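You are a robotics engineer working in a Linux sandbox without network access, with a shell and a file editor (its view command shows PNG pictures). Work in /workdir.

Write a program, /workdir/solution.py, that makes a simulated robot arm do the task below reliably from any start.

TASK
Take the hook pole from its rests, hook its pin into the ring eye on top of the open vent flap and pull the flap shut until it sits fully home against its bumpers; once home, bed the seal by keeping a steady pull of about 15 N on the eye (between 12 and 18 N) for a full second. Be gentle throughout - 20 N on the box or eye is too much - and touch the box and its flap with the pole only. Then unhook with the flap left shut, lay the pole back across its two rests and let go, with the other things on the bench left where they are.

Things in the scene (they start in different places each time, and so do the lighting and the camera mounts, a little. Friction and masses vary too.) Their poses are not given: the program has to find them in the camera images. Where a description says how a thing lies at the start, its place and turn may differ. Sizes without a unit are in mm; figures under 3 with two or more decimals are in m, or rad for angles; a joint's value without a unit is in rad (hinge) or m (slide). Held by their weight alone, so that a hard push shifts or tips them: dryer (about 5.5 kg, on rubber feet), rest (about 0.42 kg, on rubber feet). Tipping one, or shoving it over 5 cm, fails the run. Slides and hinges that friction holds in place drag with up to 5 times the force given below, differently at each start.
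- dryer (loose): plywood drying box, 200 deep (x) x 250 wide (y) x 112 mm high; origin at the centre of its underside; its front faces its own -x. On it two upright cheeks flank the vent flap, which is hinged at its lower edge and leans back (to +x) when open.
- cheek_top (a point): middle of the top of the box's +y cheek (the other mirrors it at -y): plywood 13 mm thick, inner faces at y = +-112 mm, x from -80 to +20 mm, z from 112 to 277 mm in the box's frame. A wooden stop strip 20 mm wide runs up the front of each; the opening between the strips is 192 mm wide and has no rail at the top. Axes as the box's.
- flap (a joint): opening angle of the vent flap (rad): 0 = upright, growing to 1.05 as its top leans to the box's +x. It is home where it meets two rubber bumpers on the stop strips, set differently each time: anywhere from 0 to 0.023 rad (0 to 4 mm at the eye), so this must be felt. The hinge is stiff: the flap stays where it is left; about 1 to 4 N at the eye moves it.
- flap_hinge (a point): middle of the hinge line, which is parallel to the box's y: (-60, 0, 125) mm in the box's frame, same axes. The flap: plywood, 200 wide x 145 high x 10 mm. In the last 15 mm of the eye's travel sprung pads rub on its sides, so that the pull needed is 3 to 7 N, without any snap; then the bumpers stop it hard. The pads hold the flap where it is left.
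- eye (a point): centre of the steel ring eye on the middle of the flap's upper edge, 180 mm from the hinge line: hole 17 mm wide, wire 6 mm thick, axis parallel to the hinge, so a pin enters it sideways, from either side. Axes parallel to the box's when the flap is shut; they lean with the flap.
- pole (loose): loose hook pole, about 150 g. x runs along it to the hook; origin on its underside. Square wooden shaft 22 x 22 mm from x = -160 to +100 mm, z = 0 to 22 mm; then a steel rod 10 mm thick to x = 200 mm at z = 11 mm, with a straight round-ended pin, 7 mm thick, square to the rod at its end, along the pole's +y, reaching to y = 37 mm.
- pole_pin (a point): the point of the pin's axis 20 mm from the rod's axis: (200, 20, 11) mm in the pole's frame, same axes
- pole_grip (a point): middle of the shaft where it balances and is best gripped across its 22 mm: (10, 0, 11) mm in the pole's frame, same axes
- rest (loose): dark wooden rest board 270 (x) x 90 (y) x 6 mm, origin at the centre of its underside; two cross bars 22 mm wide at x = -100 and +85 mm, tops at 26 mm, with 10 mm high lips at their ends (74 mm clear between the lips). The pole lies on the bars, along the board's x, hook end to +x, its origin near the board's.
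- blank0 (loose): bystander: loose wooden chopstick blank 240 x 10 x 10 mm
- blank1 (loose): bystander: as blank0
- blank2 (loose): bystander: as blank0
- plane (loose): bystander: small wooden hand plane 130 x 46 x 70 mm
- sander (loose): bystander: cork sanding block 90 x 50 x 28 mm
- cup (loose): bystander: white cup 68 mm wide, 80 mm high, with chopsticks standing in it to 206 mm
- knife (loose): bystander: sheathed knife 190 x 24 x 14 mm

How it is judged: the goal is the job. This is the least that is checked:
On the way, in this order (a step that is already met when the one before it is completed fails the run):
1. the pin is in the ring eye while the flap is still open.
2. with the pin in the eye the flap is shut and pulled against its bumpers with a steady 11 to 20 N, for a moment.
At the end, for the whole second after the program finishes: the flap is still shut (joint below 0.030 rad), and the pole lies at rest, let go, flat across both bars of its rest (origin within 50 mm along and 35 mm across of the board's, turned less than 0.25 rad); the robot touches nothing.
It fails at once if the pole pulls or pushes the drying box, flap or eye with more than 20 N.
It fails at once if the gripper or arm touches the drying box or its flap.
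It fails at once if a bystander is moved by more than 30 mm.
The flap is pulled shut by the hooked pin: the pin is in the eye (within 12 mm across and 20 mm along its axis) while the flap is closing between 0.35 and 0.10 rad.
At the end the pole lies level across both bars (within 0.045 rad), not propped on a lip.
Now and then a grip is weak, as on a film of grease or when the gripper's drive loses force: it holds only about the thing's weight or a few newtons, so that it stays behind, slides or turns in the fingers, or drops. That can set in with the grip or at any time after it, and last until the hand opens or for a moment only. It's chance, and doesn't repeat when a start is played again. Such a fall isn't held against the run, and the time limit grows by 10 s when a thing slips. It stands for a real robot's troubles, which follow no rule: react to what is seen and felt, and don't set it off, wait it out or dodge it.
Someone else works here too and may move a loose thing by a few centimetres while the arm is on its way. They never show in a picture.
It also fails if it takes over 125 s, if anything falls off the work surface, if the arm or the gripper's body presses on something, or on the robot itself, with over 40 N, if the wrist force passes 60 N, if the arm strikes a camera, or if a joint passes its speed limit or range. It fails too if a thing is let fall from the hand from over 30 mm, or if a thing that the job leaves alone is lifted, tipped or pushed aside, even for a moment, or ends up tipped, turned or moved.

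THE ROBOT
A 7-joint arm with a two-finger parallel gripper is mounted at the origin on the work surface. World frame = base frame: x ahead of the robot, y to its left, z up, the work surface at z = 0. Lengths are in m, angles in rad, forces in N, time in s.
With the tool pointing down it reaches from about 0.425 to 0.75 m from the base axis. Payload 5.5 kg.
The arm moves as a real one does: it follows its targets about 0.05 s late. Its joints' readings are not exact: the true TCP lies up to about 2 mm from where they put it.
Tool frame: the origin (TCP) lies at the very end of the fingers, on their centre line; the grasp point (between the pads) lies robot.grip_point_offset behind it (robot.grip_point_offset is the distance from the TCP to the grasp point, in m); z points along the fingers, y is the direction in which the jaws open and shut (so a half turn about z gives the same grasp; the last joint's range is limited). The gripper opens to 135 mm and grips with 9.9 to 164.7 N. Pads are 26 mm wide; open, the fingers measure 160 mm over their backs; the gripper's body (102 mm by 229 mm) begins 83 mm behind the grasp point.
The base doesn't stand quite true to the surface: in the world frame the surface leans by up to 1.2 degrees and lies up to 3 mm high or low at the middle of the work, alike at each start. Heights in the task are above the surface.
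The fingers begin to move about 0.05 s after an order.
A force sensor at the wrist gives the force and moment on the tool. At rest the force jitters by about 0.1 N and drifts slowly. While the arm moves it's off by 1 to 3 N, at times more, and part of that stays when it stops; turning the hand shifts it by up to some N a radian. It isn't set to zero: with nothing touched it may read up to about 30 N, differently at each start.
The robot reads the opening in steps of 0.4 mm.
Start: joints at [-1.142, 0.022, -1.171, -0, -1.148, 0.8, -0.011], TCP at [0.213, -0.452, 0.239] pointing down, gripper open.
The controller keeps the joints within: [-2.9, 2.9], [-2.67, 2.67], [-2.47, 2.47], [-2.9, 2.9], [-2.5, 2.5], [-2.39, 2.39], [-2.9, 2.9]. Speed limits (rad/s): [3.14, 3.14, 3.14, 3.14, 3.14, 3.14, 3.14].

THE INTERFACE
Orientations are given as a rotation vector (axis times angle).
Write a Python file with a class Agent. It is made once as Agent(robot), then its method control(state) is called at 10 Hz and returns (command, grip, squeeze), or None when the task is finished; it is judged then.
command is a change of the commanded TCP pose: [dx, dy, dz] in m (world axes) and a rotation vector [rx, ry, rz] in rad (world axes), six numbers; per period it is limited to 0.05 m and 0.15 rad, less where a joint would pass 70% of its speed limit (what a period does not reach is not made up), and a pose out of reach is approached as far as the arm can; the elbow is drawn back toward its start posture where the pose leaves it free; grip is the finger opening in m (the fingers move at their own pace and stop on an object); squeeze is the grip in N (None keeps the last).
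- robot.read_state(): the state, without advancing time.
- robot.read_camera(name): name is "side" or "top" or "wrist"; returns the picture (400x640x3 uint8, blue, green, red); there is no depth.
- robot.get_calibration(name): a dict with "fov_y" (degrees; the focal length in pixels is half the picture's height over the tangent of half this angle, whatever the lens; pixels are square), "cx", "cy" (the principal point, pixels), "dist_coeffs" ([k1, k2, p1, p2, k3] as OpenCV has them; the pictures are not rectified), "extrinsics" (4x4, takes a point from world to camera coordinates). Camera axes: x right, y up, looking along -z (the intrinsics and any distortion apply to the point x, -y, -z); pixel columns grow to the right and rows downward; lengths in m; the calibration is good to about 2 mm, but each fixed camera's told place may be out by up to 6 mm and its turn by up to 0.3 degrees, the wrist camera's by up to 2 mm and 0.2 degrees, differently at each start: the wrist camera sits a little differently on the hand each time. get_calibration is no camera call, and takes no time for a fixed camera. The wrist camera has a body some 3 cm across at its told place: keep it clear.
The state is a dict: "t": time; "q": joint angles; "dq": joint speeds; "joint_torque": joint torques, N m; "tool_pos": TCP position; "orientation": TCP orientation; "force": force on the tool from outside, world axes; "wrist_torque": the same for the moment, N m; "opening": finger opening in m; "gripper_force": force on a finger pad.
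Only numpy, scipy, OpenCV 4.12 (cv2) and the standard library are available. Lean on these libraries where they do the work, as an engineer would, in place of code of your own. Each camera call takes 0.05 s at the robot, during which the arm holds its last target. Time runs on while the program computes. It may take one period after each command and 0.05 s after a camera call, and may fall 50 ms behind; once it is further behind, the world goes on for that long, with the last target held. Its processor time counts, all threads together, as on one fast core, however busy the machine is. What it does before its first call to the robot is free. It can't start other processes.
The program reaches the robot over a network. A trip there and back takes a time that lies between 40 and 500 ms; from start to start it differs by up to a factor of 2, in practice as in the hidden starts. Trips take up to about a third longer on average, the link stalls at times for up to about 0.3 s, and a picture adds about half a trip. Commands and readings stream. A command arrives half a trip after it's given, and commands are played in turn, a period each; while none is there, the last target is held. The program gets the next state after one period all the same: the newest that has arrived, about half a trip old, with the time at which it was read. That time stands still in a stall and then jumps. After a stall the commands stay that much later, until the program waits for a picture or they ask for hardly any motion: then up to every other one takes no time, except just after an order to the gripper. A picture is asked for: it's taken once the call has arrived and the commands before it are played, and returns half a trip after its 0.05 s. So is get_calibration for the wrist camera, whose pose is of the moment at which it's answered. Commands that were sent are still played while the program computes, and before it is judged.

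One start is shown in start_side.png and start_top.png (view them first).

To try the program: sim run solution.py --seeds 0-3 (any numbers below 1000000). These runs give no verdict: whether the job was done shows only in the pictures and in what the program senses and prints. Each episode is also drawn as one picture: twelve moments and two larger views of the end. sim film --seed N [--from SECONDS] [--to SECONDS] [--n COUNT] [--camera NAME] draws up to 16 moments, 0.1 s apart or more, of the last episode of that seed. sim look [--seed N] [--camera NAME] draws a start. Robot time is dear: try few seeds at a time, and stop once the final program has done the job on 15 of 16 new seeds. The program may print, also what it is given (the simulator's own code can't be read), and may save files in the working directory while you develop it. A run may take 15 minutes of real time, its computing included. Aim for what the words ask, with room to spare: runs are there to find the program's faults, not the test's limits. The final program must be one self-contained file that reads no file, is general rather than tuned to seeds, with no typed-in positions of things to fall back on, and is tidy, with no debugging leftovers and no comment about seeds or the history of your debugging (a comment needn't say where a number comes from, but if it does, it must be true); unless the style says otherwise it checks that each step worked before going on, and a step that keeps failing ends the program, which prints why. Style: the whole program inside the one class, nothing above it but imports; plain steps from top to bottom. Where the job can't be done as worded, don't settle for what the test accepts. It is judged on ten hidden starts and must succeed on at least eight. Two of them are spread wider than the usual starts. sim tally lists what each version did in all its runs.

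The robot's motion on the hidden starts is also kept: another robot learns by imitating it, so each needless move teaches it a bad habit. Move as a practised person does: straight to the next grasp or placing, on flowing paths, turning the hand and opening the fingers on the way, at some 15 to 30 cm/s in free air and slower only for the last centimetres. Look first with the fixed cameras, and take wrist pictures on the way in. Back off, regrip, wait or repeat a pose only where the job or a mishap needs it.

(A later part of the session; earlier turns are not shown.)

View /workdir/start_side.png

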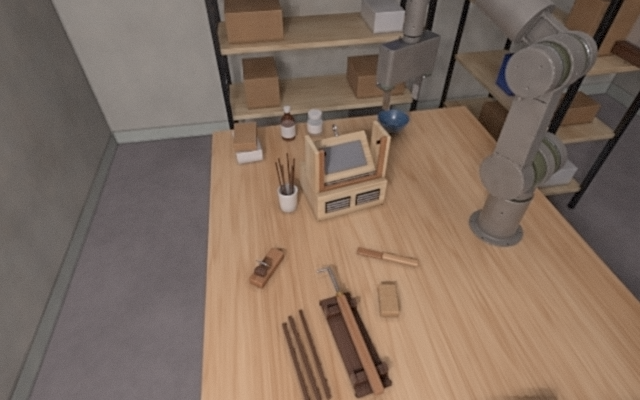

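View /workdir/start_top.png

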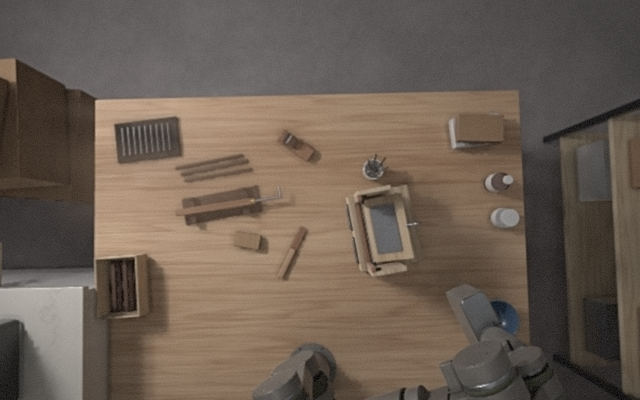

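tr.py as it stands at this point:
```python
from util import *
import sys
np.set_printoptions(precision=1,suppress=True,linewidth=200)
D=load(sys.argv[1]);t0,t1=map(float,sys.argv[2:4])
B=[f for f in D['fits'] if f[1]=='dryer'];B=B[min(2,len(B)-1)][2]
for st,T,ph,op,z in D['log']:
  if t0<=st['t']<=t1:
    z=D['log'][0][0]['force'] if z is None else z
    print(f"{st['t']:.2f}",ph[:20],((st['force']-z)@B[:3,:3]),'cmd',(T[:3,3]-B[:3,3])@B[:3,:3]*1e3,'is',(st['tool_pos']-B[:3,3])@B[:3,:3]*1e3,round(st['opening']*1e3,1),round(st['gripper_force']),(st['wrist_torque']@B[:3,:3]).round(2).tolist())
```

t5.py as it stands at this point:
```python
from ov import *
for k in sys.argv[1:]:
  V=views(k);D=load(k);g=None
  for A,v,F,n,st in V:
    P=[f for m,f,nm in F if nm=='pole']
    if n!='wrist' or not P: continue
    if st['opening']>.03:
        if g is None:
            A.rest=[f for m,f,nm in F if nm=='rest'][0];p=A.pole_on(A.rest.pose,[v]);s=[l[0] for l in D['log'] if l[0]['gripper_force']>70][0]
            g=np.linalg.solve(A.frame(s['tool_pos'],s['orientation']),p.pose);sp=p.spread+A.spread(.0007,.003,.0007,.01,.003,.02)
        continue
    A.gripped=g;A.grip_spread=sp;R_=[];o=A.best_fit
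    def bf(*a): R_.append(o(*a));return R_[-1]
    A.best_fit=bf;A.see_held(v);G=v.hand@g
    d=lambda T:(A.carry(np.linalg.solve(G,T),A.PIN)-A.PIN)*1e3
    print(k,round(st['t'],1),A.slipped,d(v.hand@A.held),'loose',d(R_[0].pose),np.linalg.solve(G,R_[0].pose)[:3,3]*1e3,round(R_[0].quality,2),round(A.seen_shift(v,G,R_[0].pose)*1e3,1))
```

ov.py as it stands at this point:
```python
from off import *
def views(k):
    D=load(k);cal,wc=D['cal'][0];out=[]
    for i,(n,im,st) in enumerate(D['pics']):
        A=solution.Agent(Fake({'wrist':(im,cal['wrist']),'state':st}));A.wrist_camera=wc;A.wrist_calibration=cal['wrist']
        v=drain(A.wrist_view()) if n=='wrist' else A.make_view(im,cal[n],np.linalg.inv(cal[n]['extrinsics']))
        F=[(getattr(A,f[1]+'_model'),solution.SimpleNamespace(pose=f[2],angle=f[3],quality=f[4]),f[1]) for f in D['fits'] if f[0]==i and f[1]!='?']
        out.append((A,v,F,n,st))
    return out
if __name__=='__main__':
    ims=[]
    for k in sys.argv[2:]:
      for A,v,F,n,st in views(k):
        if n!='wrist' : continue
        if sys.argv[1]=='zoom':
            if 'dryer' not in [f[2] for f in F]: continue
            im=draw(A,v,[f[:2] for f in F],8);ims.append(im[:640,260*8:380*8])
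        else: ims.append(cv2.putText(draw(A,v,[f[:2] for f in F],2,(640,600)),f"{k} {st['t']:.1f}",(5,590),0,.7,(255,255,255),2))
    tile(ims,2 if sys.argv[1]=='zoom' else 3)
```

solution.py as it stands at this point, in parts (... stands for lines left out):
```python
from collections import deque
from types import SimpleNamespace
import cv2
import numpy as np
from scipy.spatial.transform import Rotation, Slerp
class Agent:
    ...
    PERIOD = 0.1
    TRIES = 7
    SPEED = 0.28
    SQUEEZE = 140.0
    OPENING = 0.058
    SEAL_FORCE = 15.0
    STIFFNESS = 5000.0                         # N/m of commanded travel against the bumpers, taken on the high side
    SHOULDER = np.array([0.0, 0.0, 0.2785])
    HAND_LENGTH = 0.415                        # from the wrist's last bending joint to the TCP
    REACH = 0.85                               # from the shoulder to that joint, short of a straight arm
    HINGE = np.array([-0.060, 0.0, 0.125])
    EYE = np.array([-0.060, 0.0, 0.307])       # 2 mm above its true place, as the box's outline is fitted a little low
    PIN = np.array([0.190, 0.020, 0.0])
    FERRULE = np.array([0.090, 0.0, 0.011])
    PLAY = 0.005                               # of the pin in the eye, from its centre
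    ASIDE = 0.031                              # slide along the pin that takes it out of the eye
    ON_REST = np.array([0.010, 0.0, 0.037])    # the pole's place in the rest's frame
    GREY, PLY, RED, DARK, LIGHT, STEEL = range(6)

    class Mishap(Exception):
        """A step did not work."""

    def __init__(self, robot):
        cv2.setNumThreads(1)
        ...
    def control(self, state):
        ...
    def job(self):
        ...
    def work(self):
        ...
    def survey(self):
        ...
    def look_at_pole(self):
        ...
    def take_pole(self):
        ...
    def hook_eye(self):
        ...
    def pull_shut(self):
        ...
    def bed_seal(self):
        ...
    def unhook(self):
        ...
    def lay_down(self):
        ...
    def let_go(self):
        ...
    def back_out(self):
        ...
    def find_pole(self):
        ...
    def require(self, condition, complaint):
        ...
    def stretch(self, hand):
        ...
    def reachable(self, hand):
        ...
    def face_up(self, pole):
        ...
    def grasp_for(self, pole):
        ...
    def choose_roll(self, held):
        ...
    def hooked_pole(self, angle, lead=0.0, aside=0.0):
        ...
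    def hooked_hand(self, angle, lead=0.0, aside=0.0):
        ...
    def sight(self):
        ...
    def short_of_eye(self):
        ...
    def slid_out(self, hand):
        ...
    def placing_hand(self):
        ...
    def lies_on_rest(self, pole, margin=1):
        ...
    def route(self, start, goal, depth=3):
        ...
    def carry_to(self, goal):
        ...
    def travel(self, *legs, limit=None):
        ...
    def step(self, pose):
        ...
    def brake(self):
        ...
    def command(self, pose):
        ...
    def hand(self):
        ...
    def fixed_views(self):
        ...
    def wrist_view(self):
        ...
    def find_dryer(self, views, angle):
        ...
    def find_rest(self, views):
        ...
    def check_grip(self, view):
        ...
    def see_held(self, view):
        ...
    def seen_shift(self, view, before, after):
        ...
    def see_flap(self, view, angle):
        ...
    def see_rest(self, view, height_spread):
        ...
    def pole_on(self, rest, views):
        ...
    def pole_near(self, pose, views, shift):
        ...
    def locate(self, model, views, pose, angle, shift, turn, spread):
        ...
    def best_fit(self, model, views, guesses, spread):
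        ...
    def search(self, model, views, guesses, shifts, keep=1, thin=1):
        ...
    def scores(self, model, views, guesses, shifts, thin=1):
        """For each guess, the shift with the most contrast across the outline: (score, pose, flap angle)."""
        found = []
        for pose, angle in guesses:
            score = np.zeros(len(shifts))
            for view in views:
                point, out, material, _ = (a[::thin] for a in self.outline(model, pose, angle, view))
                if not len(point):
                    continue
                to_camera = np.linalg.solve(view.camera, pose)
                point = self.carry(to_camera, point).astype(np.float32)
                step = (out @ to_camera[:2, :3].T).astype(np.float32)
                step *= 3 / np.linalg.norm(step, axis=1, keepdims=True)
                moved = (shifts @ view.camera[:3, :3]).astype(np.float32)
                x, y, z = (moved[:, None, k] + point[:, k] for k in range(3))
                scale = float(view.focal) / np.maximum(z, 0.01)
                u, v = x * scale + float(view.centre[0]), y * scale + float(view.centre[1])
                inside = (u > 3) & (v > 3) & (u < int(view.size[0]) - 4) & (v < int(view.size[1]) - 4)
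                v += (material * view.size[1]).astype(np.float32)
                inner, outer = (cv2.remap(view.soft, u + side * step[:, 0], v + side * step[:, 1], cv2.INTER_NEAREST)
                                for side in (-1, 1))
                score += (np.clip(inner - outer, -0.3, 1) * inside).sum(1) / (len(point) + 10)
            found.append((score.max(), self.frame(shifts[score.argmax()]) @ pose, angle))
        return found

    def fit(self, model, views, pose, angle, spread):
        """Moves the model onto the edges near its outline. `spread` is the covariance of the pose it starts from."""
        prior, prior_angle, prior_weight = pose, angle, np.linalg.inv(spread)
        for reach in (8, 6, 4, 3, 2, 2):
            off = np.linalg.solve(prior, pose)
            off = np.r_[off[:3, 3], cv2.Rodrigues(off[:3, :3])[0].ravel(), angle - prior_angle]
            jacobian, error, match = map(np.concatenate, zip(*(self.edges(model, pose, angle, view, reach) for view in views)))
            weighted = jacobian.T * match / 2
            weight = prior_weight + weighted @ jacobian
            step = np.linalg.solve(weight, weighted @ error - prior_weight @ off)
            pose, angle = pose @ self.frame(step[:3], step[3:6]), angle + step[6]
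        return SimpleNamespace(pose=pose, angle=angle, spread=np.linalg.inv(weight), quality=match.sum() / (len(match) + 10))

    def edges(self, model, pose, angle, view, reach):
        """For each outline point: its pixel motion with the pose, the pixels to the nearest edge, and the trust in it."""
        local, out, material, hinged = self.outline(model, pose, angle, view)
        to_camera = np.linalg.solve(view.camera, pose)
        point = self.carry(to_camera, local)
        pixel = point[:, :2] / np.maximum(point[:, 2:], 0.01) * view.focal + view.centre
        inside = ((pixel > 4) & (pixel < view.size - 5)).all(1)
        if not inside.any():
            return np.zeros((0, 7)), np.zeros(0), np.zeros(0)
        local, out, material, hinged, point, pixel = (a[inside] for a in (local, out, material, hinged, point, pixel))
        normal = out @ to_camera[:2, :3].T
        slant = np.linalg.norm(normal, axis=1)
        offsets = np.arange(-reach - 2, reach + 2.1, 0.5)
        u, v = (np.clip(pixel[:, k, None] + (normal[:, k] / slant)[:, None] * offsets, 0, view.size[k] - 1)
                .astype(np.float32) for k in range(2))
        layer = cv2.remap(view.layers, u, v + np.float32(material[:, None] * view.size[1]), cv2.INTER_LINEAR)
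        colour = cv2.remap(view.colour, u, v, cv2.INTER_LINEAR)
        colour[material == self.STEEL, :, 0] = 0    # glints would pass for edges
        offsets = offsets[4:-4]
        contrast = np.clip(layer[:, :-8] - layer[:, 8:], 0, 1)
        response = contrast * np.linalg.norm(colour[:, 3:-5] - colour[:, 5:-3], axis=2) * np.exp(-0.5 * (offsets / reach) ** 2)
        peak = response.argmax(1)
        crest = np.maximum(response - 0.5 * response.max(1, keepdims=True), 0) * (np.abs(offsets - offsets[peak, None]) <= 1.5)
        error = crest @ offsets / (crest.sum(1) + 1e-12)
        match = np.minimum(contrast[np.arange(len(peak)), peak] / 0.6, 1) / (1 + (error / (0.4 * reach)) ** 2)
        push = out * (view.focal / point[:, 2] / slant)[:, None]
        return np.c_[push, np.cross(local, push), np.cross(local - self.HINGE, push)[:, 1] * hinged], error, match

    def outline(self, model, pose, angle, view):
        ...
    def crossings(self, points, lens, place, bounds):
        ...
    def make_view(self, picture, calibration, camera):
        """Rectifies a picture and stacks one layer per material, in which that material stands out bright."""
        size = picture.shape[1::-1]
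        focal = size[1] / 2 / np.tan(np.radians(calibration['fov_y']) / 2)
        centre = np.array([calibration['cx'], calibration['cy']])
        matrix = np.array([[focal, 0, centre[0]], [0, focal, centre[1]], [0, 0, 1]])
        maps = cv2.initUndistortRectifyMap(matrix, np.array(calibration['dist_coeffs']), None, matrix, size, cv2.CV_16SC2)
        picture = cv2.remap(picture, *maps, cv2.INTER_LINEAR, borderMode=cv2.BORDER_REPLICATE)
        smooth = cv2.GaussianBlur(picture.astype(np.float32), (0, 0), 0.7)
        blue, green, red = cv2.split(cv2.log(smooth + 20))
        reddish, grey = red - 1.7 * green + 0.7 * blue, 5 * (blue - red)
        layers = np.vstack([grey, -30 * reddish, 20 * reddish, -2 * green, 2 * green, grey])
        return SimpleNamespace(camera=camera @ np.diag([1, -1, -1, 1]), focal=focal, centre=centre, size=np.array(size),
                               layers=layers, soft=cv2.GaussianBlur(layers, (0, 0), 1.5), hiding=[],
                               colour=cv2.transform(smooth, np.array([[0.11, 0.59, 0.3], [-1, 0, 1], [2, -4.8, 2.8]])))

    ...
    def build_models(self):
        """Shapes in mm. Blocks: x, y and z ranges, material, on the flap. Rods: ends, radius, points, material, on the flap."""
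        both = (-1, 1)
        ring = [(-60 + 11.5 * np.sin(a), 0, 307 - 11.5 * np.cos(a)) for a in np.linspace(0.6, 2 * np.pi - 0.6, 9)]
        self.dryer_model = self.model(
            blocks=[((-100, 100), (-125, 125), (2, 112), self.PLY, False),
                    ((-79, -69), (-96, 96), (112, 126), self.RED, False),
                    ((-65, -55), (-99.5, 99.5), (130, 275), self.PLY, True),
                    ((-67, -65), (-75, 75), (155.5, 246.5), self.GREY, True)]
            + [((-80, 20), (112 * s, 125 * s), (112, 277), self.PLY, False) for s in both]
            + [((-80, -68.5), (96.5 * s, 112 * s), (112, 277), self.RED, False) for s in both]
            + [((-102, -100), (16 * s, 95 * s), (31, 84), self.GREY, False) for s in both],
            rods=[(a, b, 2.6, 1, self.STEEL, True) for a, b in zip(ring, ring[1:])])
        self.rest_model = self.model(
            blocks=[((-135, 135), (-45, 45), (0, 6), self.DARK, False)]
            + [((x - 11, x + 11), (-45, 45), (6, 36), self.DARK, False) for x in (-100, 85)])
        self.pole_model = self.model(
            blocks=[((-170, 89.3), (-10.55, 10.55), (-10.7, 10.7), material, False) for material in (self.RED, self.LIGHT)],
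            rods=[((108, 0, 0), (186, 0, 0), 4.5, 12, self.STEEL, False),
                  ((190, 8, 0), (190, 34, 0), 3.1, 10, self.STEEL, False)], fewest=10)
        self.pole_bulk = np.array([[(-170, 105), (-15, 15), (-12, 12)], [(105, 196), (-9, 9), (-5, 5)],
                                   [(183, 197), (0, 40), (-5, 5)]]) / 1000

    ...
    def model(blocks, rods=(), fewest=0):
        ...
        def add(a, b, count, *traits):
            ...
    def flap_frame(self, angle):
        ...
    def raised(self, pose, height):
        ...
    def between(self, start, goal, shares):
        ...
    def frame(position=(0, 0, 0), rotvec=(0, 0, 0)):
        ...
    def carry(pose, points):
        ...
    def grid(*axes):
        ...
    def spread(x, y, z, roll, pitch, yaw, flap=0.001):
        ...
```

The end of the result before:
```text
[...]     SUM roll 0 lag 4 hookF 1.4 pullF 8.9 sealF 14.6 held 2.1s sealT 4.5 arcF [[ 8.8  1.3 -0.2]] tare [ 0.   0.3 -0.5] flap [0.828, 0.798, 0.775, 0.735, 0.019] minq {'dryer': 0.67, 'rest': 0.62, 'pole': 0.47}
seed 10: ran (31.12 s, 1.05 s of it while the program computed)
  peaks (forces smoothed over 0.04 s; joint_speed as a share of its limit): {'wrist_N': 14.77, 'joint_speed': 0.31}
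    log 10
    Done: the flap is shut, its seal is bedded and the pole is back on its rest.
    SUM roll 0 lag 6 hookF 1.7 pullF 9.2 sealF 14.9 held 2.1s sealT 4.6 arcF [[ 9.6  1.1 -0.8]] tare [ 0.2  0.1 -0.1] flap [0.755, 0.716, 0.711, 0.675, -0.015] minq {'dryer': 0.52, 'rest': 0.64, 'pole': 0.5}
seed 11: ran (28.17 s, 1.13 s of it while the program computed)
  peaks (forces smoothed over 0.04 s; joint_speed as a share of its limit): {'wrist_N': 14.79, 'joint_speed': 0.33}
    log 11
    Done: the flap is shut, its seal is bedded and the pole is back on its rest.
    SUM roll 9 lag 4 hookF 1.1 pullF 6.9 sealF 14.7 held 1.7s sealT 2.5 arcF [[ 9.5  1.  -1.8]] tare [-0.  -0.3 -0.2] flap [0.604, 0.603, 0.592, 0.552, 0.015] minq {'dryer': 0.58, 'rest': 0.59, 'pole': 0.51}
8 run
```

```bash
cd /workdir; python3 - <<'E'
from ov import *
ims=[]
for k,I in ((6,(2,3)),(5,(5,6)),(4,(3,4,5,6,7))):
  V=views(k)
  for i in I:
    A,v,F,n,st=V[i];ims.append(cv2.putText(draw(A,v,[f[:2] for f in F if f[2]!='pole'],2,(640,600)),f"{k} {st['t']:.1f}",(5,590),0,.7,(255,255,255),2))
tile(ims,3)
for k in (5,8):
  L=load(k)['log']
  for i,l in enumerate(L):
    s=l[0]
    if l[3]==0 and s['opening']<.03 and s['gripper_force']<130: print(k,round(s['t'],1),l[2],round(s['gripper_force'],1),round(s['opening']*1e3,1),(s['tool_pos']*1e3).round())
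E
python3 tr.py 4 11 25.5 | awk 'NR%2' | cut -c1-100
```

View /workdir/z.png

```text
5 11.3 lay_down 29.8 21.9 [527. -18. 392.]
5 11.4 lay_down 28.6 21.9 [528. -32. 400.]
5 11.5 lay_down 28.6 21.9 [530. -41. 405.]
5 11.6 lay_down 28.6 21.9 [532. -43. 405.]
5 11.7 lay_down 28.6 21.9 [533. -44. 404.]
5 11.8 lay_down 28.6 21.9 [534. -44. 405.]
5 11.9 lay_down 28.6 21.9 [534. -44. 404.]
5 12.0 lay_down 28.6 21.9 [532. -40. 398.]
5 12.1 lay_down 28.6 21.9 [533. -33. 394.]
5 12.2 lay_down 28.6 21.9 [531. -16. 384.]
5 12.3 lay_down 28.6 21.9 [530.  -1. 375.]
5 12.4 lay_down 28.6 21.9 [526.  27. 358.]
5 12.5 lay_down 28.6 21.9 [523.  48. 344.]
5 12.6 lay_down 28.6 21.9 [520.  73. 327.]
5 12.7 lay_down 28.6 21.9 [518.  94. 310.]
5 12.8 lay_down 28.6 21.9 [515. 113. 291.]
5 12.9 lay_down 28.6 21.9 [514. 125. 278.]
5 13.0 lay_down 28.6 21.9 [511. 140. 258.]
5 13.1 lay_down 28.6 21.9 [508. 154. 225.]
5 13.2 lay_down 28.6 21.9 [508. 159. 202.]
5 13.3 lay_down 28.6 21.9 [509. 160. 184.]
5 13.4 lay_down 28.6 21.9 [510. 160. 163.]
5 14.3 lay_down 28.6 21.9 [511. 164. 142.]
5 14.4 lay_down 28.6 21.9 [511. 164. 142.]
5 14.4 lay_down 28.6 21.9 [511. 163. 142.]
5 14.6 lay_down 12.0 21.9 [511. 163. 142.]
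5 14.7 lay_down 12.0 21.9 [511. 163. 140.]
5 14.8 lay_down 12.0 21.9 [510. 163. 129.]
5 14.9 lay_down 12.0 21.9 [508. 163. 115.]
5 15.0 lay_down 12.0 21.9 [509. 164. 101.]
5 15.1 lay_down 12.0 21.9 [509. 164.  80.]
5 15.2 lay_down 12.0 21.9 [509. 163.  67.]
5 15.3 lay_down 12.0 21.9 [510. 163.  58.]
5 15.4 lay_down 12.0 21.9 [510. 163.  51.]
8 8.5 take_pole 0.0 24.5 [558. 216.  32.]
8 9.6 hook_eye 44.2 21.9 [558. 217.  74.]
8 9.7 brake 15.7 21.9 [559. 217.  92.]
8 12.3 lay_down 12.0 21.9 [563. 207. 141.]
8 12.3 lay_down 12.0 21.9 [564. 207. 139.]
8 12.5 lay_down 12.0 21.9 [563. 207. 126.]
8 12.6 lay_down 12.0 21.9 [562. 206. 107.]
8 12.7 lay_down 12.0 21.9 [561. 205.  91.]
8 12.8 lay_down 12.0 21.9 [561. 205.  76.]
8 12.9 lay_down 12.0 21.9 [562. 205.  60.]
8 13.0 lay_down 12.0 21.9 [562. 205.  54.]
8 13.0 lay_down 12.0 21.9 [563. 205.  51.]
8 18.6 take_pole 0.0 29.4 [564. 209.  34.]
8 19.1 hook_eye 78.6 21.5 [564. 209.  33.]
8 19.2 brake 11.0 21.9 [564. 209.  32.]
8 19.3 brake 10.8 21.9 [563. 209.  33.]
8 19.4 brake 10.8 21.9 [564. 210.  36.]
8 22.4 lay_down 12.0 21.9 [564. 208. 144.]
8 22.5 lay_down 12.0 21.9 [564. 208. 139.]
8 22.6 lay_down 12.0 21.9 [564. 208. 131.]
8 22.6 lay_down 12.0 21.9 [564. 208. 124.]
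8 22.8 lay_down 12.0 21.9 [562. 206.  95.]
8 22.9 lay_down 12.0 21.9 [562. 206.  78.]
8 23.0 lay_down 12.0 21.9 [562. 207.  64.]
8 23.1 lay_down 12.0 21.9 [562. 207.  55.]
8 23.1 lay_down 12.0 21.9 [563. 207.  50.]
8 28.8 take_pole 0.0 29.4 [563. 208.  34.]
11.26 hook_eye [-1.   0.4 -1.2] cmd [-152.6  -63.8  369.5] is [-156.2  -66.3  378.3] 21.5 140 [-0.91
11.47 hook_eye [-0.8  0.8 -1.4] cmd [-141.1  -55.8  345.3] is [-155.8  -65.8  377.2] 21.5 140 [-0.9,
11.67 hook_eye [-1.7  1.2 -1.4] cmd [-128.8  -47.2  319.3] is [-151.3  -59.1  364. ] 21.5 140 [-0.88
11.85 hook_eye [-0.3  0.8 -1. ] cmd [-119.3  -40.6  299.4] is [-139.9  -51.7  340.4] 21.5 140 [-0.93
12.07 hook_eye [-0.5  1.7 -2.7] cmd [-117.4  -39.3  295.3] is [-126.4  -42.3  311.9] 21.5 140 [-0.86
12.27 hook_eye [-0.5  0.1 -1.5] cmd [-117.1  -39.1  295.5] is [-119.   -38.9  298.4] 21.5 140 [-0.72
12.88 hook_eye [0.1 0.3 0.2] cmd [-114.6  -36.5  297.3] is [-117.1  -38.9  296.1] 21.5 140 [-0.62, -
13.08 hook_eye [-0.2 -1.  -0.5] cmd [-112.8  -30.8  299.9] is [-116.4  -38.5  296.2] 21.5 140 [-0.93
13.29 hook_eye [-1.4  0.1 -3.5] cmd [-111.8  -24.4  302.5] is [-113.4  -36.1  297.1] 21.5 140 [-0.9,
13.48 hook_eye [-0.1 -0.4 -3.2] cmd [-110.7  -18.1  305.2] is [-111.   -30.9  300.8] 21.5 140 [-0.94
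13.66 hook_eye [-0.9 -0.3 -3.5] cmd [-110.   -13.7  307. ] is [-112.1  -23.1  304.3] 21.5 140 [-0.94
13.88 pull_shut [-0.8  0.1 -3.9] cmd [-110.4  -13.3  307.4] is [-110.4  -16.5  306.4] 21.5 140 [-0.9
14.09 pull_shut [-0.8  0.6 -3.5] cmd [-115.5  -13.3  309.4] is [-109.6  -12.9  307.7] 21.5 140 [-0.8
14.27 pull_shut [-0.8  0.1 -3.7] cmd [-121.3  -13.3  311.8] is [-109.9  -12.8  307.9] 21.5 140 [-0.9
14.47 pull_shut [ 3.1 -0.3 -4.1] cmd [-122.5  -13.3  312.3] is [-116.   -14.4  308.5] 21.5 140 [-1.1
14.66 pull_shut [ 1.8 -0.6 -4.1] cmd [-123.7  -13.3  312.6] is [-120.4  -13.4  311.6] 21.5 140 [-1.2
15.32 pull_shut [ 2.8 -0.5 -4.6] cmd [-135.5  -13.6  315. ] is [-122.2  -13.1  312.7] 21.5 140 [-1.2
15.51 pull_shut [ 3.6  0.  -4.7] cmd [-153.4  -13.6  315.7] is [-124.6  -13.1  313.7] 21.5 140 [-1.0
15.72 pull_shut [ 2.7  0.1 -4.8] cmd [-171.3  -13.6  314.5] is [-138.3  -13.1  316. ] 21.5 140 [-1.1
15.89 pull_shut [ 2.5  0.5 -4.3] cmd [-189.   -13.5  311.6] is [-154.2  -13.1  316.4] 21.5 140 [-1.0
16.11 pull_shut [ 2.3  0.2 -4.3] cmd [-206.4  -13.5  307.1] is [-173.7  -13.   315. ] 21.5 140 [-0.9
16.32 pull_shut [ 2.6  0.5 -3.6] cmd [-222.   -13.5  301.7] is [-188.9  -13.2  312.7] 21.5 140 [-0.8
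16.52 pull_shut [ 1.9  0.6 -3.4] cmd [-231.6  -13.5  297.7] is [-207.1  -13.   307.9] 21.5 140 [-0.8
16.70 pull_shut [ 1.1  1.1 -2.9] cmd [-238.7  -13.5  294.3] is [-221.   -13.   303.1] 21.5 140 [-0.8
16.92 pull_shut [ 1.7  0.2 -3. ] cmd [-242.8  -13.5  292.3] is [-231.7  -13.1  298.4] 21.5 140 [-0.8
17.11 bed_seal [ 5.9  0.  -3. ] cmd [-243.1  -13.5  292.1] is [-237.5  -13.4  295.3] 21.5 140 [-0.81
17.32 bed_seal [ 3.2 -0.5 -2.4] cmd [-244.7  -13.5  291.9] is [-241.9  -13.3  292.8] 21.5 140 [-0.92
17.51 bed_seal [ 3.4 -1.  -2.9] cmd [-244.9  -13.5  291.7] is [-243.   -13.1  293.1] 21.5 140 [-1.09
17.71 bed_seal [ 3.2 -1.  -3.1] cmd [-245.8  -13.5  291.4] is [-244.3  -13.   293.3] 21.5 140 [-1.07
17.88 bed_seal [ 3.4 -1.4 -3. ] cmd [-246.5  -13.5  291.2] is [-245.1  -12.6  293.7] 21.5 140 [-1.11
18.12 bed_seal [ 3.5  0.1 -2.7] cmd [-246.7  -13.5  291. ] is [-245.9  -12.5  293.6] 21.5 140 [-0.91
18.30 bed_seal [ 3.6  0.1 -3.1] cmd [-247.9  -13.5  290.7] is [-246.3  -12.5  293.7] 21.5 140 [-0.86
18.52 bed_seal [ 3.8  0.2 -1.8] cmd [-248.4  -13.5  290.6] is [-246.7  -13.4  291.9] 21.5 140 [-0.71
18.71 bed_seal [ 4.6  0.3 -1.1] cmd [-248.9  -13.5  290.5] is [-247.4  -13.7  291.5] 21.5 140 [-0.62
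18.91 bed_seal [ 6.4  0.2 -0.7] cmd [-249.8  -13.5  290.4] is [-247.6  -14.   291. ] 21.5 140 [-0.61
19.12 bed_seal [ 8.1  0.3 -0.8] cmd [-249.9  -13.5  290.4] is [-247.8  -14.2  291. ] 21.5 140 [-0.53
19.32 bed_seal [9.1 0.6 0.5] cmd [-250.5  -13.5  290.4] is [-247.9  -14.7  289.8] 21.5 140 [-0.43, -
19.52 bed_seal [10.5  0.8  0.1] cmd [-250.9  -13.5  290.4] is [-248.   -14.7  289.9] 21.5 140 [-0.41
19.72 bed_seal [11.6  0.9  0.4] cmd [-250.9  -13.5  290.4] is [-248.2  -15.   289.7] 21.5 140 [-0.33
19.92 bed_seal [12.   0.3  0.7] cmd [-251.4  -13.5  290.4] is [-248.2  -15.2  289.4] 21.5 140 [-0.41
20.12 bed_seal [13.1  0.8  0.4] cmd [-251.4  -13.5  290.5] is [-248.3  -15.3  289.5] 21.5 140 [-0.35
20.27 bed_seal [13.9  1.5  1.3] cmd [-251.5  -13.5  290.5] is [-248.5  -15.4  289.7] 21.5 140 [-0.23
20.52 bed_seal [13.9  1.5  0.5] cmd [-251.7  -13.5  290.6] is [-248.6  -15.4  289.3] 21.5 140 [-0.27
20.72 bed_seal [14.   1.4  0.4] cmd [-251.7  -13.5  290.6] is [-248.7  -15.4  289.4] 21.5 140 [-0.29
20.93 bed_seal [14.   1.3  0.1] cmd [-251.8  -13.5  290.6] is [-248.9  -15.5  289.6] 21.5 140 [-0.33
21.12 bed_seal [14.   0.9  0.1] cmd [-252.   -13.5  290.6] is [-249.   -15.5  289.6] 21.5 140 [-0.36
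21.32 bed_seal [14.   1.   0.1] cmd [-252.   -13.5  290.6] is [-249.1  -15.5  289.7] 21.5 140 [-0.37
21.52 unhook [13.9  0.9 -0.3] cmd [-251.9  -13.5  290.6] is [-249.2  -15.5  289.8] 21.5 140 [-0.4, -
21.72 unhook [13.9  0.8 -0.4] cmd [-249.8  -13.5  290.6] is [-249.2  -15.5  289.9] 21.5 140 [-0.41, 
21.91 unhook [13.9  0.8 -0.2] cmd [-246.8  -13.5  290.6] is [-249.3  -15.5  289.9] 21.5 140 [-0.43, 
22.12 unhook [13.4  1.8  1.6] cmd [-244.9  -17.3  288.9] is [-248.6  -15.8  288.6] 21.5 140 [-0.11, 
22.32 unhook [ 2.4 -1.6  0.3] cmd [-244.7  -27.5  284.4] is [-247.   -16.6  286.7] 21.5 140 [-0.82, 
22.52 unhook [ 0.1  0.6 -0.8] cmd [-244.8  -37.8  279.8] is [-244.3  -16.8  286.8] 21.5 140 [-0.66, 
22.71 unhook [-0.4  0.4 -2.3] cmd [-244.8  -41.7  278.1] is [-243.6  -25.7  284.2] 21.5 140 [-0.81, 
22.90 unhook [-0.7  0.3 -3.9] cmd [-244.8  -41.8  278. ] is [-244.5  -36.4  280.3] 21.5 140 [-0.96, 
23.63 lay_down [-0.5  0.2 -3.4] cmd [-246.   -44.2  280.9] is [-244.3  -41.8  278.3] 21.5 140 [-0.91
23.83 lay_down [-0.8  0.7 -3.1] cmd [-254.4  -62.1  289.1] is [-244.3  -41.9  278.3] 21.5 140 [-0.85
24.04 lay_down [-2.5  1.5 -3.4] cmd [-273.4 -102.2  294.7] is [-250.   -45.9  282.4] 21.5 140 [-0.85
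24.24 lay_down [-1.   1.1 -4. ] cmd [-297.  -151.9  294.2] is [-259.6  -71.2  290.8] 21.5 140 [-0.84
24.41 lay_down [-0.4  1.5 -3.9] cmd [-318.7 -197.6  283.3] is [-273.2 -100.3  294.6] 21.5 140 [-0.79
24.64 lay_down [-0.7 -0.3 -3.2] cmd [-335.9 -233.5  252.1] is [-301.  -158.9  293.6] 21.5 140 [-0.89
24.84 lay_down [-1.4  0.3 -1.7] cmd [-350.2 -263.3  208. ] is [-322.8 -203.7  282.8] 21.5 140 [-0.8,
25.05 lay_down [-0.8  1.  -5.3] cmd [-362.6 -289.1  167. ] is [-338.1 -240.6  246.1] 21.5 140 [-0.85
25.23 lay_down [-1.1 -0.2 -3.4] cmd [-369.4 -303.3  144.5] is [-351.1 -267.4  208.1] 21.5 140 [-0.9,
25.42 lay_down [-2.  -0.8 -6. ] cmd [-370.7 -306.1  140.1] is [-363.1 -290.1  170.2] 21.5 140 [-0.97
```

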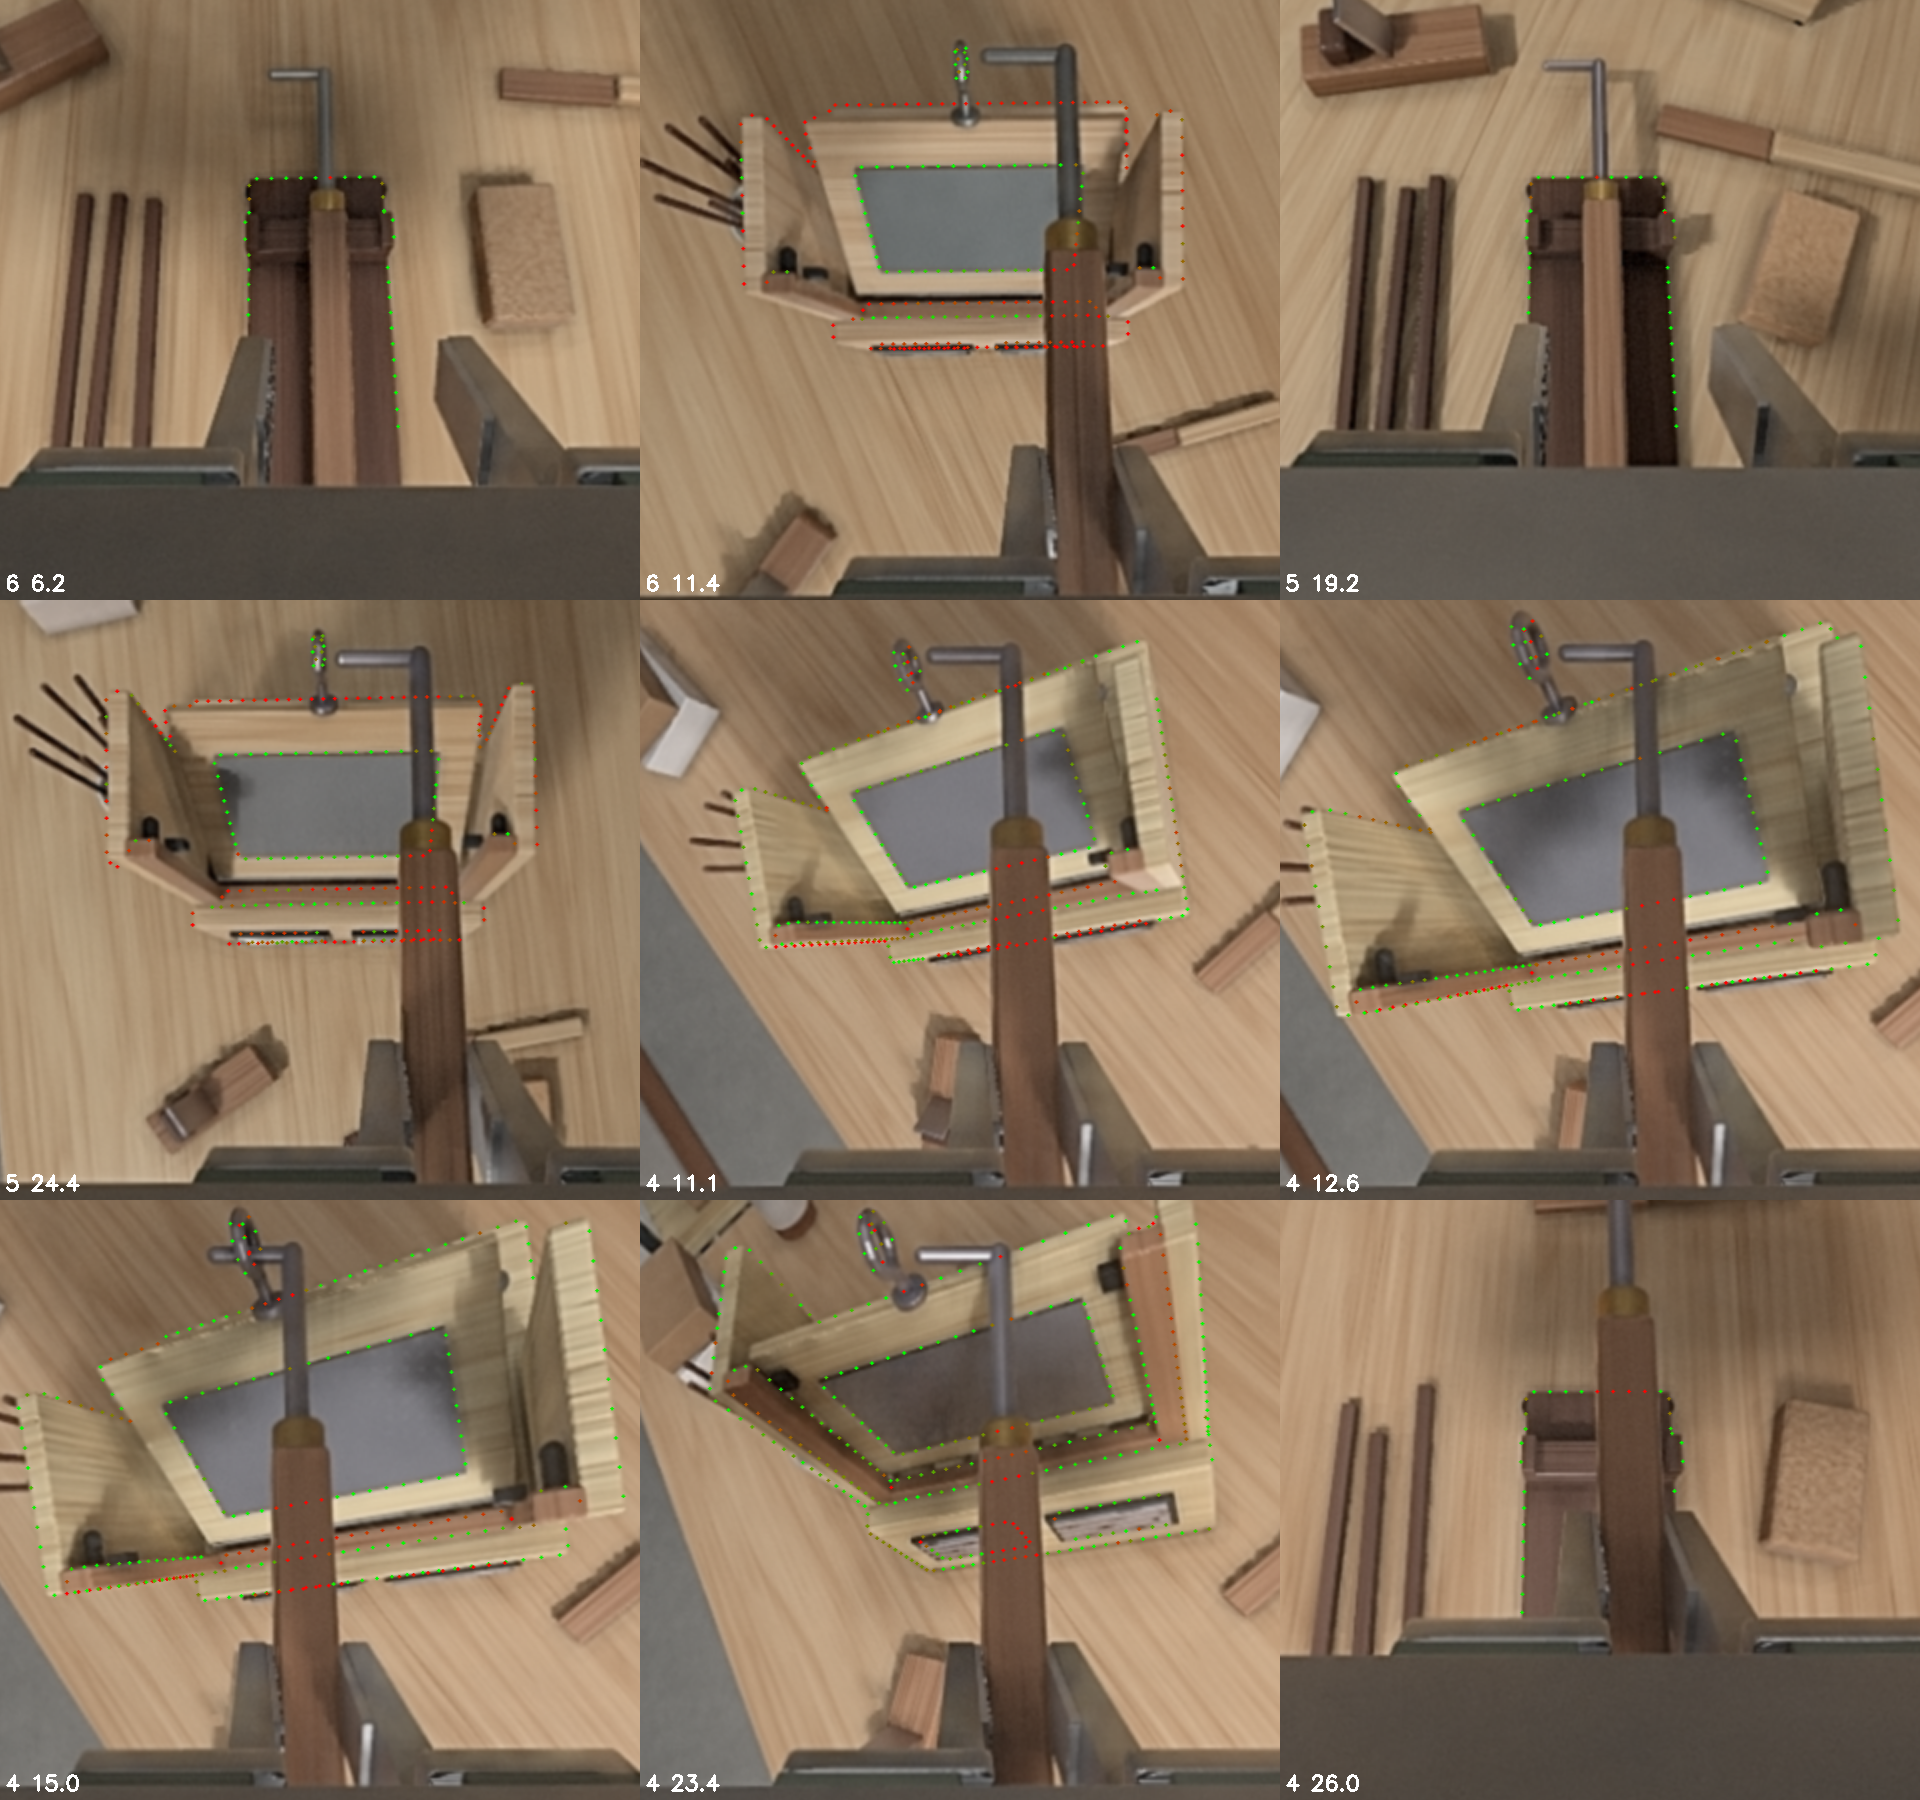

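```bash
cd /workdir; cp solution.py v1.py; python3 - <<'E'
s=open('solution.py').read()
def rep(a,b):
    global s
    assert a in s,a
    s=s.replace(a,b)
rep("GREY, PLY, RED, DARK, LIGHT, STEEL = range(6)","GREY, STEEL, RED, DARK, WOOD = range(5)")
s=s.replace("self.PLY","self.WOOD")
rep("(-10.7, 10.7), material, False) for material in (self.RED, self.LIGHT)]","(-10.7, 10.7), self.WOOD, False)]")
rep("""        layers = np.vstack([grey, -30 * reddish, 20 * reddish, -2 * green, 2 * green, grey])""",
"""        layers = cv2.merge([np.vstack([grey, grey, 20 * reddish, -2 * green, 15 * reddish]), np.tile(2.5 * green, (5, 1))])""")
rep("in which that material stands out bright.\"\"\"","in which it stands out; brightness lies beside each.\"\"\"")
rep("(np.clip(inner - outer, -0.3, 1) * inside)","(np.clip(self.contrast(inner - outer, material), -0.3, 1) * inside)")
rep("np.clip(layer[:, :-8] - layer[:, 8:], 0, 1)","np.clip(self.contrast(layer[:, :-8] - layer[:, 8:], material[:, None]), 0, 1)")
rep("    def fit(self",'''    def contrast(self, difference, material):
        """From the layers' difference across an edge. Wood comes in many shades, so any change counts for it."""
        own, brightness = difference[..., 0], difference[..., 1]
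        return np.where(material == self.WOOD, np.abs(own) + np.abs(brightness) - 0.15, own)

    def fit(self''')
open('solution.py','w').write(s)
E
cat > t6.py <<'E'
from ov import *
rng=np.random.default_rng(0)
for k in sys.argv[1:]:
  V=views(k);D=load(k);cal=D['cal'][0][0];d={n:(im,cal[n]) for n,im,st in D['pics'][:3]};d['state']=D['pics'][0][2]
  A=solution.Agent(Fake(d));t=time.time();Q=[];o=A.fit
  def ff(m,*a):
      f=o(m,*a);Q.append(f);return f
  A.fit=ff;A.survey();A.fit=o;ref=[f for f in D['fits'] if f[1]=='dryer'];ref=ref[min(2,len(ref)-1)];rr=[f for f in D['fits'] if f[1]=='rest'][1]
  bad=[f.quality for f in Q[:4] if np.abs(f.pose-A.dryer.pose).max()>.2]
  print(k,'survey %.2fs'%(time.time()-t),'box',(A.dryer.pose-ref[2])[:3,3]*1e3,round(A.dryer.angle-ref[3],2),'q %.2f'%A.dryer.quality,np.round(bad,2),'rest',(A.rest.pose-rr[2])[:2,3]*1e3,'pole q',np.round([f.quality for f in Q[-4:]],2))
  out=[]
  for B,v,F,n,st in V[2:9]:
    P=[f for m,f,nm in F if nm=='pole'];Dr=[f for m,f,nm in F if nm=='dryer']
    if n!='wrist' or not Dr: continue
    v.hiding.append((P[0].pose,A.pole_bulk));f0=Dr[0];sp=A.spread(.02,.02,.003,.005,.005,.1,.1)
    f=A.locate(A.dryer_model,[v],f0.pose@A.frame((*rng.uniform(-.04,.04,2),0),(0,0,rng.uniform(-.15,.15))),f0.angle+rng.uniform(-.04,.04),.06,.2,sp)
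    w=A.fit(A.dryer_model,[v],f0.pose@A.frame((.03,.03,0)),f0.angle,sp);w2=A.fit(A.dryer_model,[v],f0.pose,f0.angle+.25,A.spread(.0015, .0015, .001, .003, .003, .005, .05))
    e=lambda f:A.carry(np.linalg.solve(f0.pose,f.pose)@A.flap_frame(f.angle),A.EYE)
    out.append(f'{((e(f)-e(f0))*1e3).round(1)} a{f.angle:.3f} q{f.quality:.2f}/{w.quality:.2f}/{w2.quality:.2f}')
  print('    ',' '.join(out))
E
OMP_NUM_THREADS=1 python3 t6.py 0 1 2 3 4 5 6 7 8 9 10 11;  python3 t5.py 0 2 3 4 6 9 10 | cut -c1-120 | head -44
```

```text
0 survey 0.96s box [-2.19 -0.93  0.48] 0.01 q 0.64 [] rest [7.78 1.03] pole q [0.38 0.4  0.44 0.44]
     [ 0.3  0.1 -0.2] a0.821 q0.70/0.17/0.69 [ 0.1 -0.7  1. ] a0.817 q0.68/0.17/0.68 [-1.9  0.  -0.2] a0.053 q0.71/0.23/0.57 [-2.9  0.  -0.7] a-0.001 q0.69/0.31/0.56
1 survey 0.86s box [ 8.65 -0.43 -2.14] 0.04 q 0.65 [0.35] rest [ 9.22 -0.35] pole q [0.27 0.27 0.64 0.64]
     [ 0.6  0.3 -0.7] a0.751 q0.60/0.27/0.45 [ 0.9  0.  -0.8] a0.749 q0.61/0.23/0.41 [-0.6  0.1  0.3] a0.708 q0.59/0.25/0.43 [-0.7  0.2  0.2] a-0.009 q0.61/0.24/0.54
2 survey 0.86s box [-1.76  3.01  2.68] -0.04 q 0.53 [] rest [-4.8   9.81] pole q [0.29 0.32 0.29 0.4 ]
     [ 1.6  0.3 -1.4] a0.659 q0.63/0.19/0.59 [ 0.3  0.2 -0.1] a0.655 q0.64/0.14/0.50 [ 0.4  0.3 -0.2] a0.621 q0.61/0.12/0.55 [-0.3  0.3 -0. ] a-0.010 q0.57/0.30/0.45
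3 survey 0.90s box [-1.5  -7.08 -0.45] -0.0 q 0.63 [0.38] rest [ 2.25 -6.72] pole q [0.29 0.27 0.65 0.65]
     [-0.2 -0.2  0.1] a0.566 q0.52/0.15/0.51 [-0.3 -0.1  0.5] a0.564 q0.49/0.15/0.43 [-1.6 -0.   1.2] a0.511 q0.48/0.19/0.37 [-1.2  0.1  0.8] a-0.017 q0.59/0.25/0.48
4 survey 0.94s box [ 0.1  -1.75 -0.41] -0.0 q 0.66 [] rest [-0.66 -1.38] pole q [0.33 0.35 0.59 0.59]
     [-0.3 -0.1  0.1] a0.743 q0.57/0.20/0.58 [-0.2 -0.2  1. ] a0.760 q0.67/0.19/0.67 [-0.1 -0.2  0.3] a0.722 q0.71/0.21/0.71 [-0.8  0.1  0.7] a0.003 q0.69/0.22/0.55
5 survey 0.91s box [ 0.16 -1.24 -1.56] -0.01 q 0.58 [] rest [0.31 1.81] pole q [0.3  0.54 0.62 0.63]
     [-0.3 -0.3 -0.5] a0.566 q0.54/0.11/0.52 [ 0.6  0.1 -1. ] a0.553 q0.44/0.15/0.29 [ 1.2  0.2 -1.8] a0.498 q0.54/0.15/0.40
6 survey 0.92s box [-0.09 -0.29  0.25] -0.0 q 0.62 [] rest [ 1.01 -5.37] pole q [0.4  0.39 0.65 0.66]
     [ 1.7  0.2 -2.8] a0.652 q0.52/0.18/0.50 [ 1.7  0.2 -2.8] a0.653 q0.56/0.18/0.53
7 survey 0.94s box [-2.05 -3.18 -3.05] 0.05 q 0.56 [0.26] rest [-0.07 -6.58] pole q [0.38 0.38 0.61 0.61]
     [-0.1  0.1  0. ] a0.885 q0.51/0.21/0.50 [-0.1 -0.1  0.8] a0.879 q0.54/0.15/0.53 [ 0.1 -0.  -0.3] a0.837 q0.53/0.17/0.52 [0.  0.3 0.4] a0.013 q0.58/0.26/0.47
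8 survey 0.93s box [-1.35 -7.03  1.72] -0.01 q 0.52 [] rest [ 2.82 -4.02] pole q [0.33 0.32 0.53 0.53]
     
9 survey 0.89s box [ 5.27  4.06 -2.43] 0.05 q 0.69 [] rest [10.72  1.94] pole q [0.37 0.37 0.51 0.51]
     [0. 0. 0.] a0.798 q0.71/0.17/0.70 [-0.4 -0.1  0.8] a0.772 q0.67/0.17/0.66 [-0.3  0.   0.4] a0.732 q0.67/0.14/0.68 [-0.5  0.2  0.5] a0.019 q0.68/0.30/0.51
10 survey 0.82s box [-3.46  0.73  0.17] 0.05 q 0.65 [] rest [ 1.17 -0.61] pole q [0.28 0.33 0.5  0.52]
     [-1.   0.2  0.3] a0.708 q0.53/0.22/0.54 [-1.6 -0.2  1.7] a0.697 q0.55/0.17/0.54 [-0.3 -0.1  0.4] a0.674 q0.55/0.20/0.55 [-1.1  0.2  0.5] a-0.017 q0.62/0.31/0.52
11 survey 0.85s box [  2.69 -13.47  -1.52] 0.0 q 0.55 [] rest [-5.86 -3.06] pole q [0.36 0.37 0.42 0.42]
     [-0.7 -0.4  0.7] a0.594 q0.60/0.13/0.62 [-0.4 -0.2  0.5] a0.586 q0.56/0.16/0.47 [-0.3 -0.   0.5] a0.549 q0.62/0.17/0.63 [-0.5  0.3  0.4] a0.019 q0.64/0.28/0.49
0 11.2 False [-0.92  0.41  1.16] loose [-0.04  0.48  0.52] [ 0.09 -0.54 -2.61] 0.7 0.7
0 12.7 False [-0.91  0.54  1.21] loose [0.02 0.59 0.52] [ 0.18 -0.55 -2.94] 0.73 0.7
0 16.7 False [-1.1   0.23  2.87] loose [-1.61  0.45  3.99] [-1.52 -0.08  0.18] 0.75 1.9
0 32.8 False [-1.09  0.26  1.77] loose [-1.72  0.4   2.65] [-1.66 -0.01  0.49] 0.81 0.8
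0 35.5 False [-0.93  0.1   1.48] loose [-3.4   0.37  4.05] [-3.4   0.38  4.87] 0.79 0.7
2 11.8 False [-1.33  1.35  0.78] loose [-2.48  1.41  2.05] [-2.37  0.4   1.5 ] 0.75 1.4
2 13.6 False [-1.19  1.41  0.64] loose [ 3.4   0.96 -3.45] [  3.66   0.05 -11.31] 0.78 1.7
2 16.2 False [-1.03  1.37 -0.17] loose [ 3.28  0.9  -4.  ] [  3.5    0.06 -11.05] 0.72 1.8
2 27.1 False [-1.25  1.26  0.97] loose [ 3.32  0.71 -3.04] [  3.55   0.1  -10.91] 0.77 1.5
2 29.9 True [ 16.93  -0.93 -15.93] loose [ 16.93  -0.93 -15.93] [17.03 -0.13 -7.63] 0.72 8.3
3 11.2 False [-0.29 -1.19  1.24] loose [ 0.25 -1.11  0.94] [ 0.32 -1.58 -1.48] 0.73 1.4
3 12.9 False [-0.2  -1.29  1.16] loose [ 0.2  -1.21  0.97] [ 0.24 -1.5  -0.81] 0.72 1.5
3 15.6 False [-0.44 -1.27  1.27] loose [-1.5  -1.08  2.52] [-1.48 -1.28  1.62] 0.67 1.4
3 25.9 True [ 12.96  -2.67 -10.5 ] loose [ 12.96  -2.67 -10.5 ] [13.38 -0.96  4.52] 0.74 10.2
3 28.2 False [-0.51 -0.7   1.85] loose [-3.77 -0.    6.26] [-3.46 -2.76  6.59] 0.58 2.2
4 11.1 False [-0.67  0.19  1.48] loose [0.01 0.25 1.14] [ 0.19 -1.15 -1.89] 0.63 0.9
4 12.6 False [-0.93  0.26  3.  ] loose [-0.43  0.49  3.01] [-0.2  -1.13 -1.33] 0.7 2.0
4 15.0 False [-0.59 -0.19  1.56] loose [ 0.19 -0.07  1.26] [ 0.34 -1.18 -2.12] 0.64 1.1
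4 23.4 False [-0.48  0.52  1.5 ] loose [0.18 0.49 1.12] [ 0.36 -1.05 -1.15] 0.76 1.1
4 26.0 False [-0.11 -0.31  1.03] loose [ 4.13 -0.68 -2.74] [ 4.4  -2.16 -9.05] 0.8 1.1
6 11.4 False [-0.44 -0.93  1.69] loose [-0.13 -0.84  1.68] [-0.08 -1.2  -1.1 ] 0.73 1.4
6 14.2 False [-0.37 -1.04  1.6 ] loose [-0.23 -0.92  1.74] [-0.18 -1.22 -1.27] 0.7 1.4
6 17.0 False [-0.52 -1.08  1.77] loose [-0.25 -0.91  1.82] [-0.19 -1.2  -1.18] 0.69 1.5
6 19.7 False [-0.54 -1.12  1.74] loose [ 1.08 -1.01  0.56] [ 1.21 -1.58 -4.59] 0.7 1.5
6 22.5 False [-0.45 -1.08  1.65] loose [-0.1  -0.96  1.61] [-0.05 -1.2  -1.19] 0.69 1.5
6 25.3 False [-0.58 -1.06  1.76] loose [ 1.18 -0.97  0.46] [ 1.31 -1.59 -4.58] 0.7 1.5
6 28.2 False [-0.52 -1.17  1.74] loose [-0.25 -1.01  1.79] [-0.22 -1.16 -1.04] 0.69 1.5
9 11.0 False [-1.31  0.47  1.25] loose [-3.3   0.8   3.34] [-3.14 -0.67  2.97] 0.66 1.2
9 12.7 False [-1.33  0.45  1.28] loose [ 1.4   0.42 -1.04] [ 1.74 -1.65 -7.39] 0.7 1.1
9 15.3 False [-1.28  0.34  0.72] loose [-2.97  0.45  2.46] [-2.87 -0.46  2.51] 0.67 1.2
9 24.0 False [-1.1  -0.15  1.45] loose [ 1.44 -0.23 -0.62] [ 1.66 -1.36 -6.71] 0.78 1.0
9 26.3 False [-1.33  0.04  2.42] loose [-3.84  0.32  5.35] [-3.81  0.03  4.42] 0.7 1.3
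10 11.2 False [-0.5   1.51  1.32] loose [0.39 1.57 0.66] [ 0.47  1.06 -2.45] 0.71 1.7
10 12.8 False [-0.94  1.66  1.67] loose [0.19 1.69 0.87] [ 0.31  1.   -3.03] 0.78 1.9
10 15.3 False [-0.69  1.43  1.29] loose [0.56 1.44 0.33] [ 0.65  0.92 -3.15] 0.73 1.6
10 23.7 False [-0.43  1.44  1.65] loose [0.98 1.4  0.56] [ 1.04  1.04 -2.8 ] 0.83 1.8
10 26.2 False [-0.69  1.65  1.75] loose [0.09 1.69 1.26] [ 0.19  0.94 -1.84] 0.81 2.0
```

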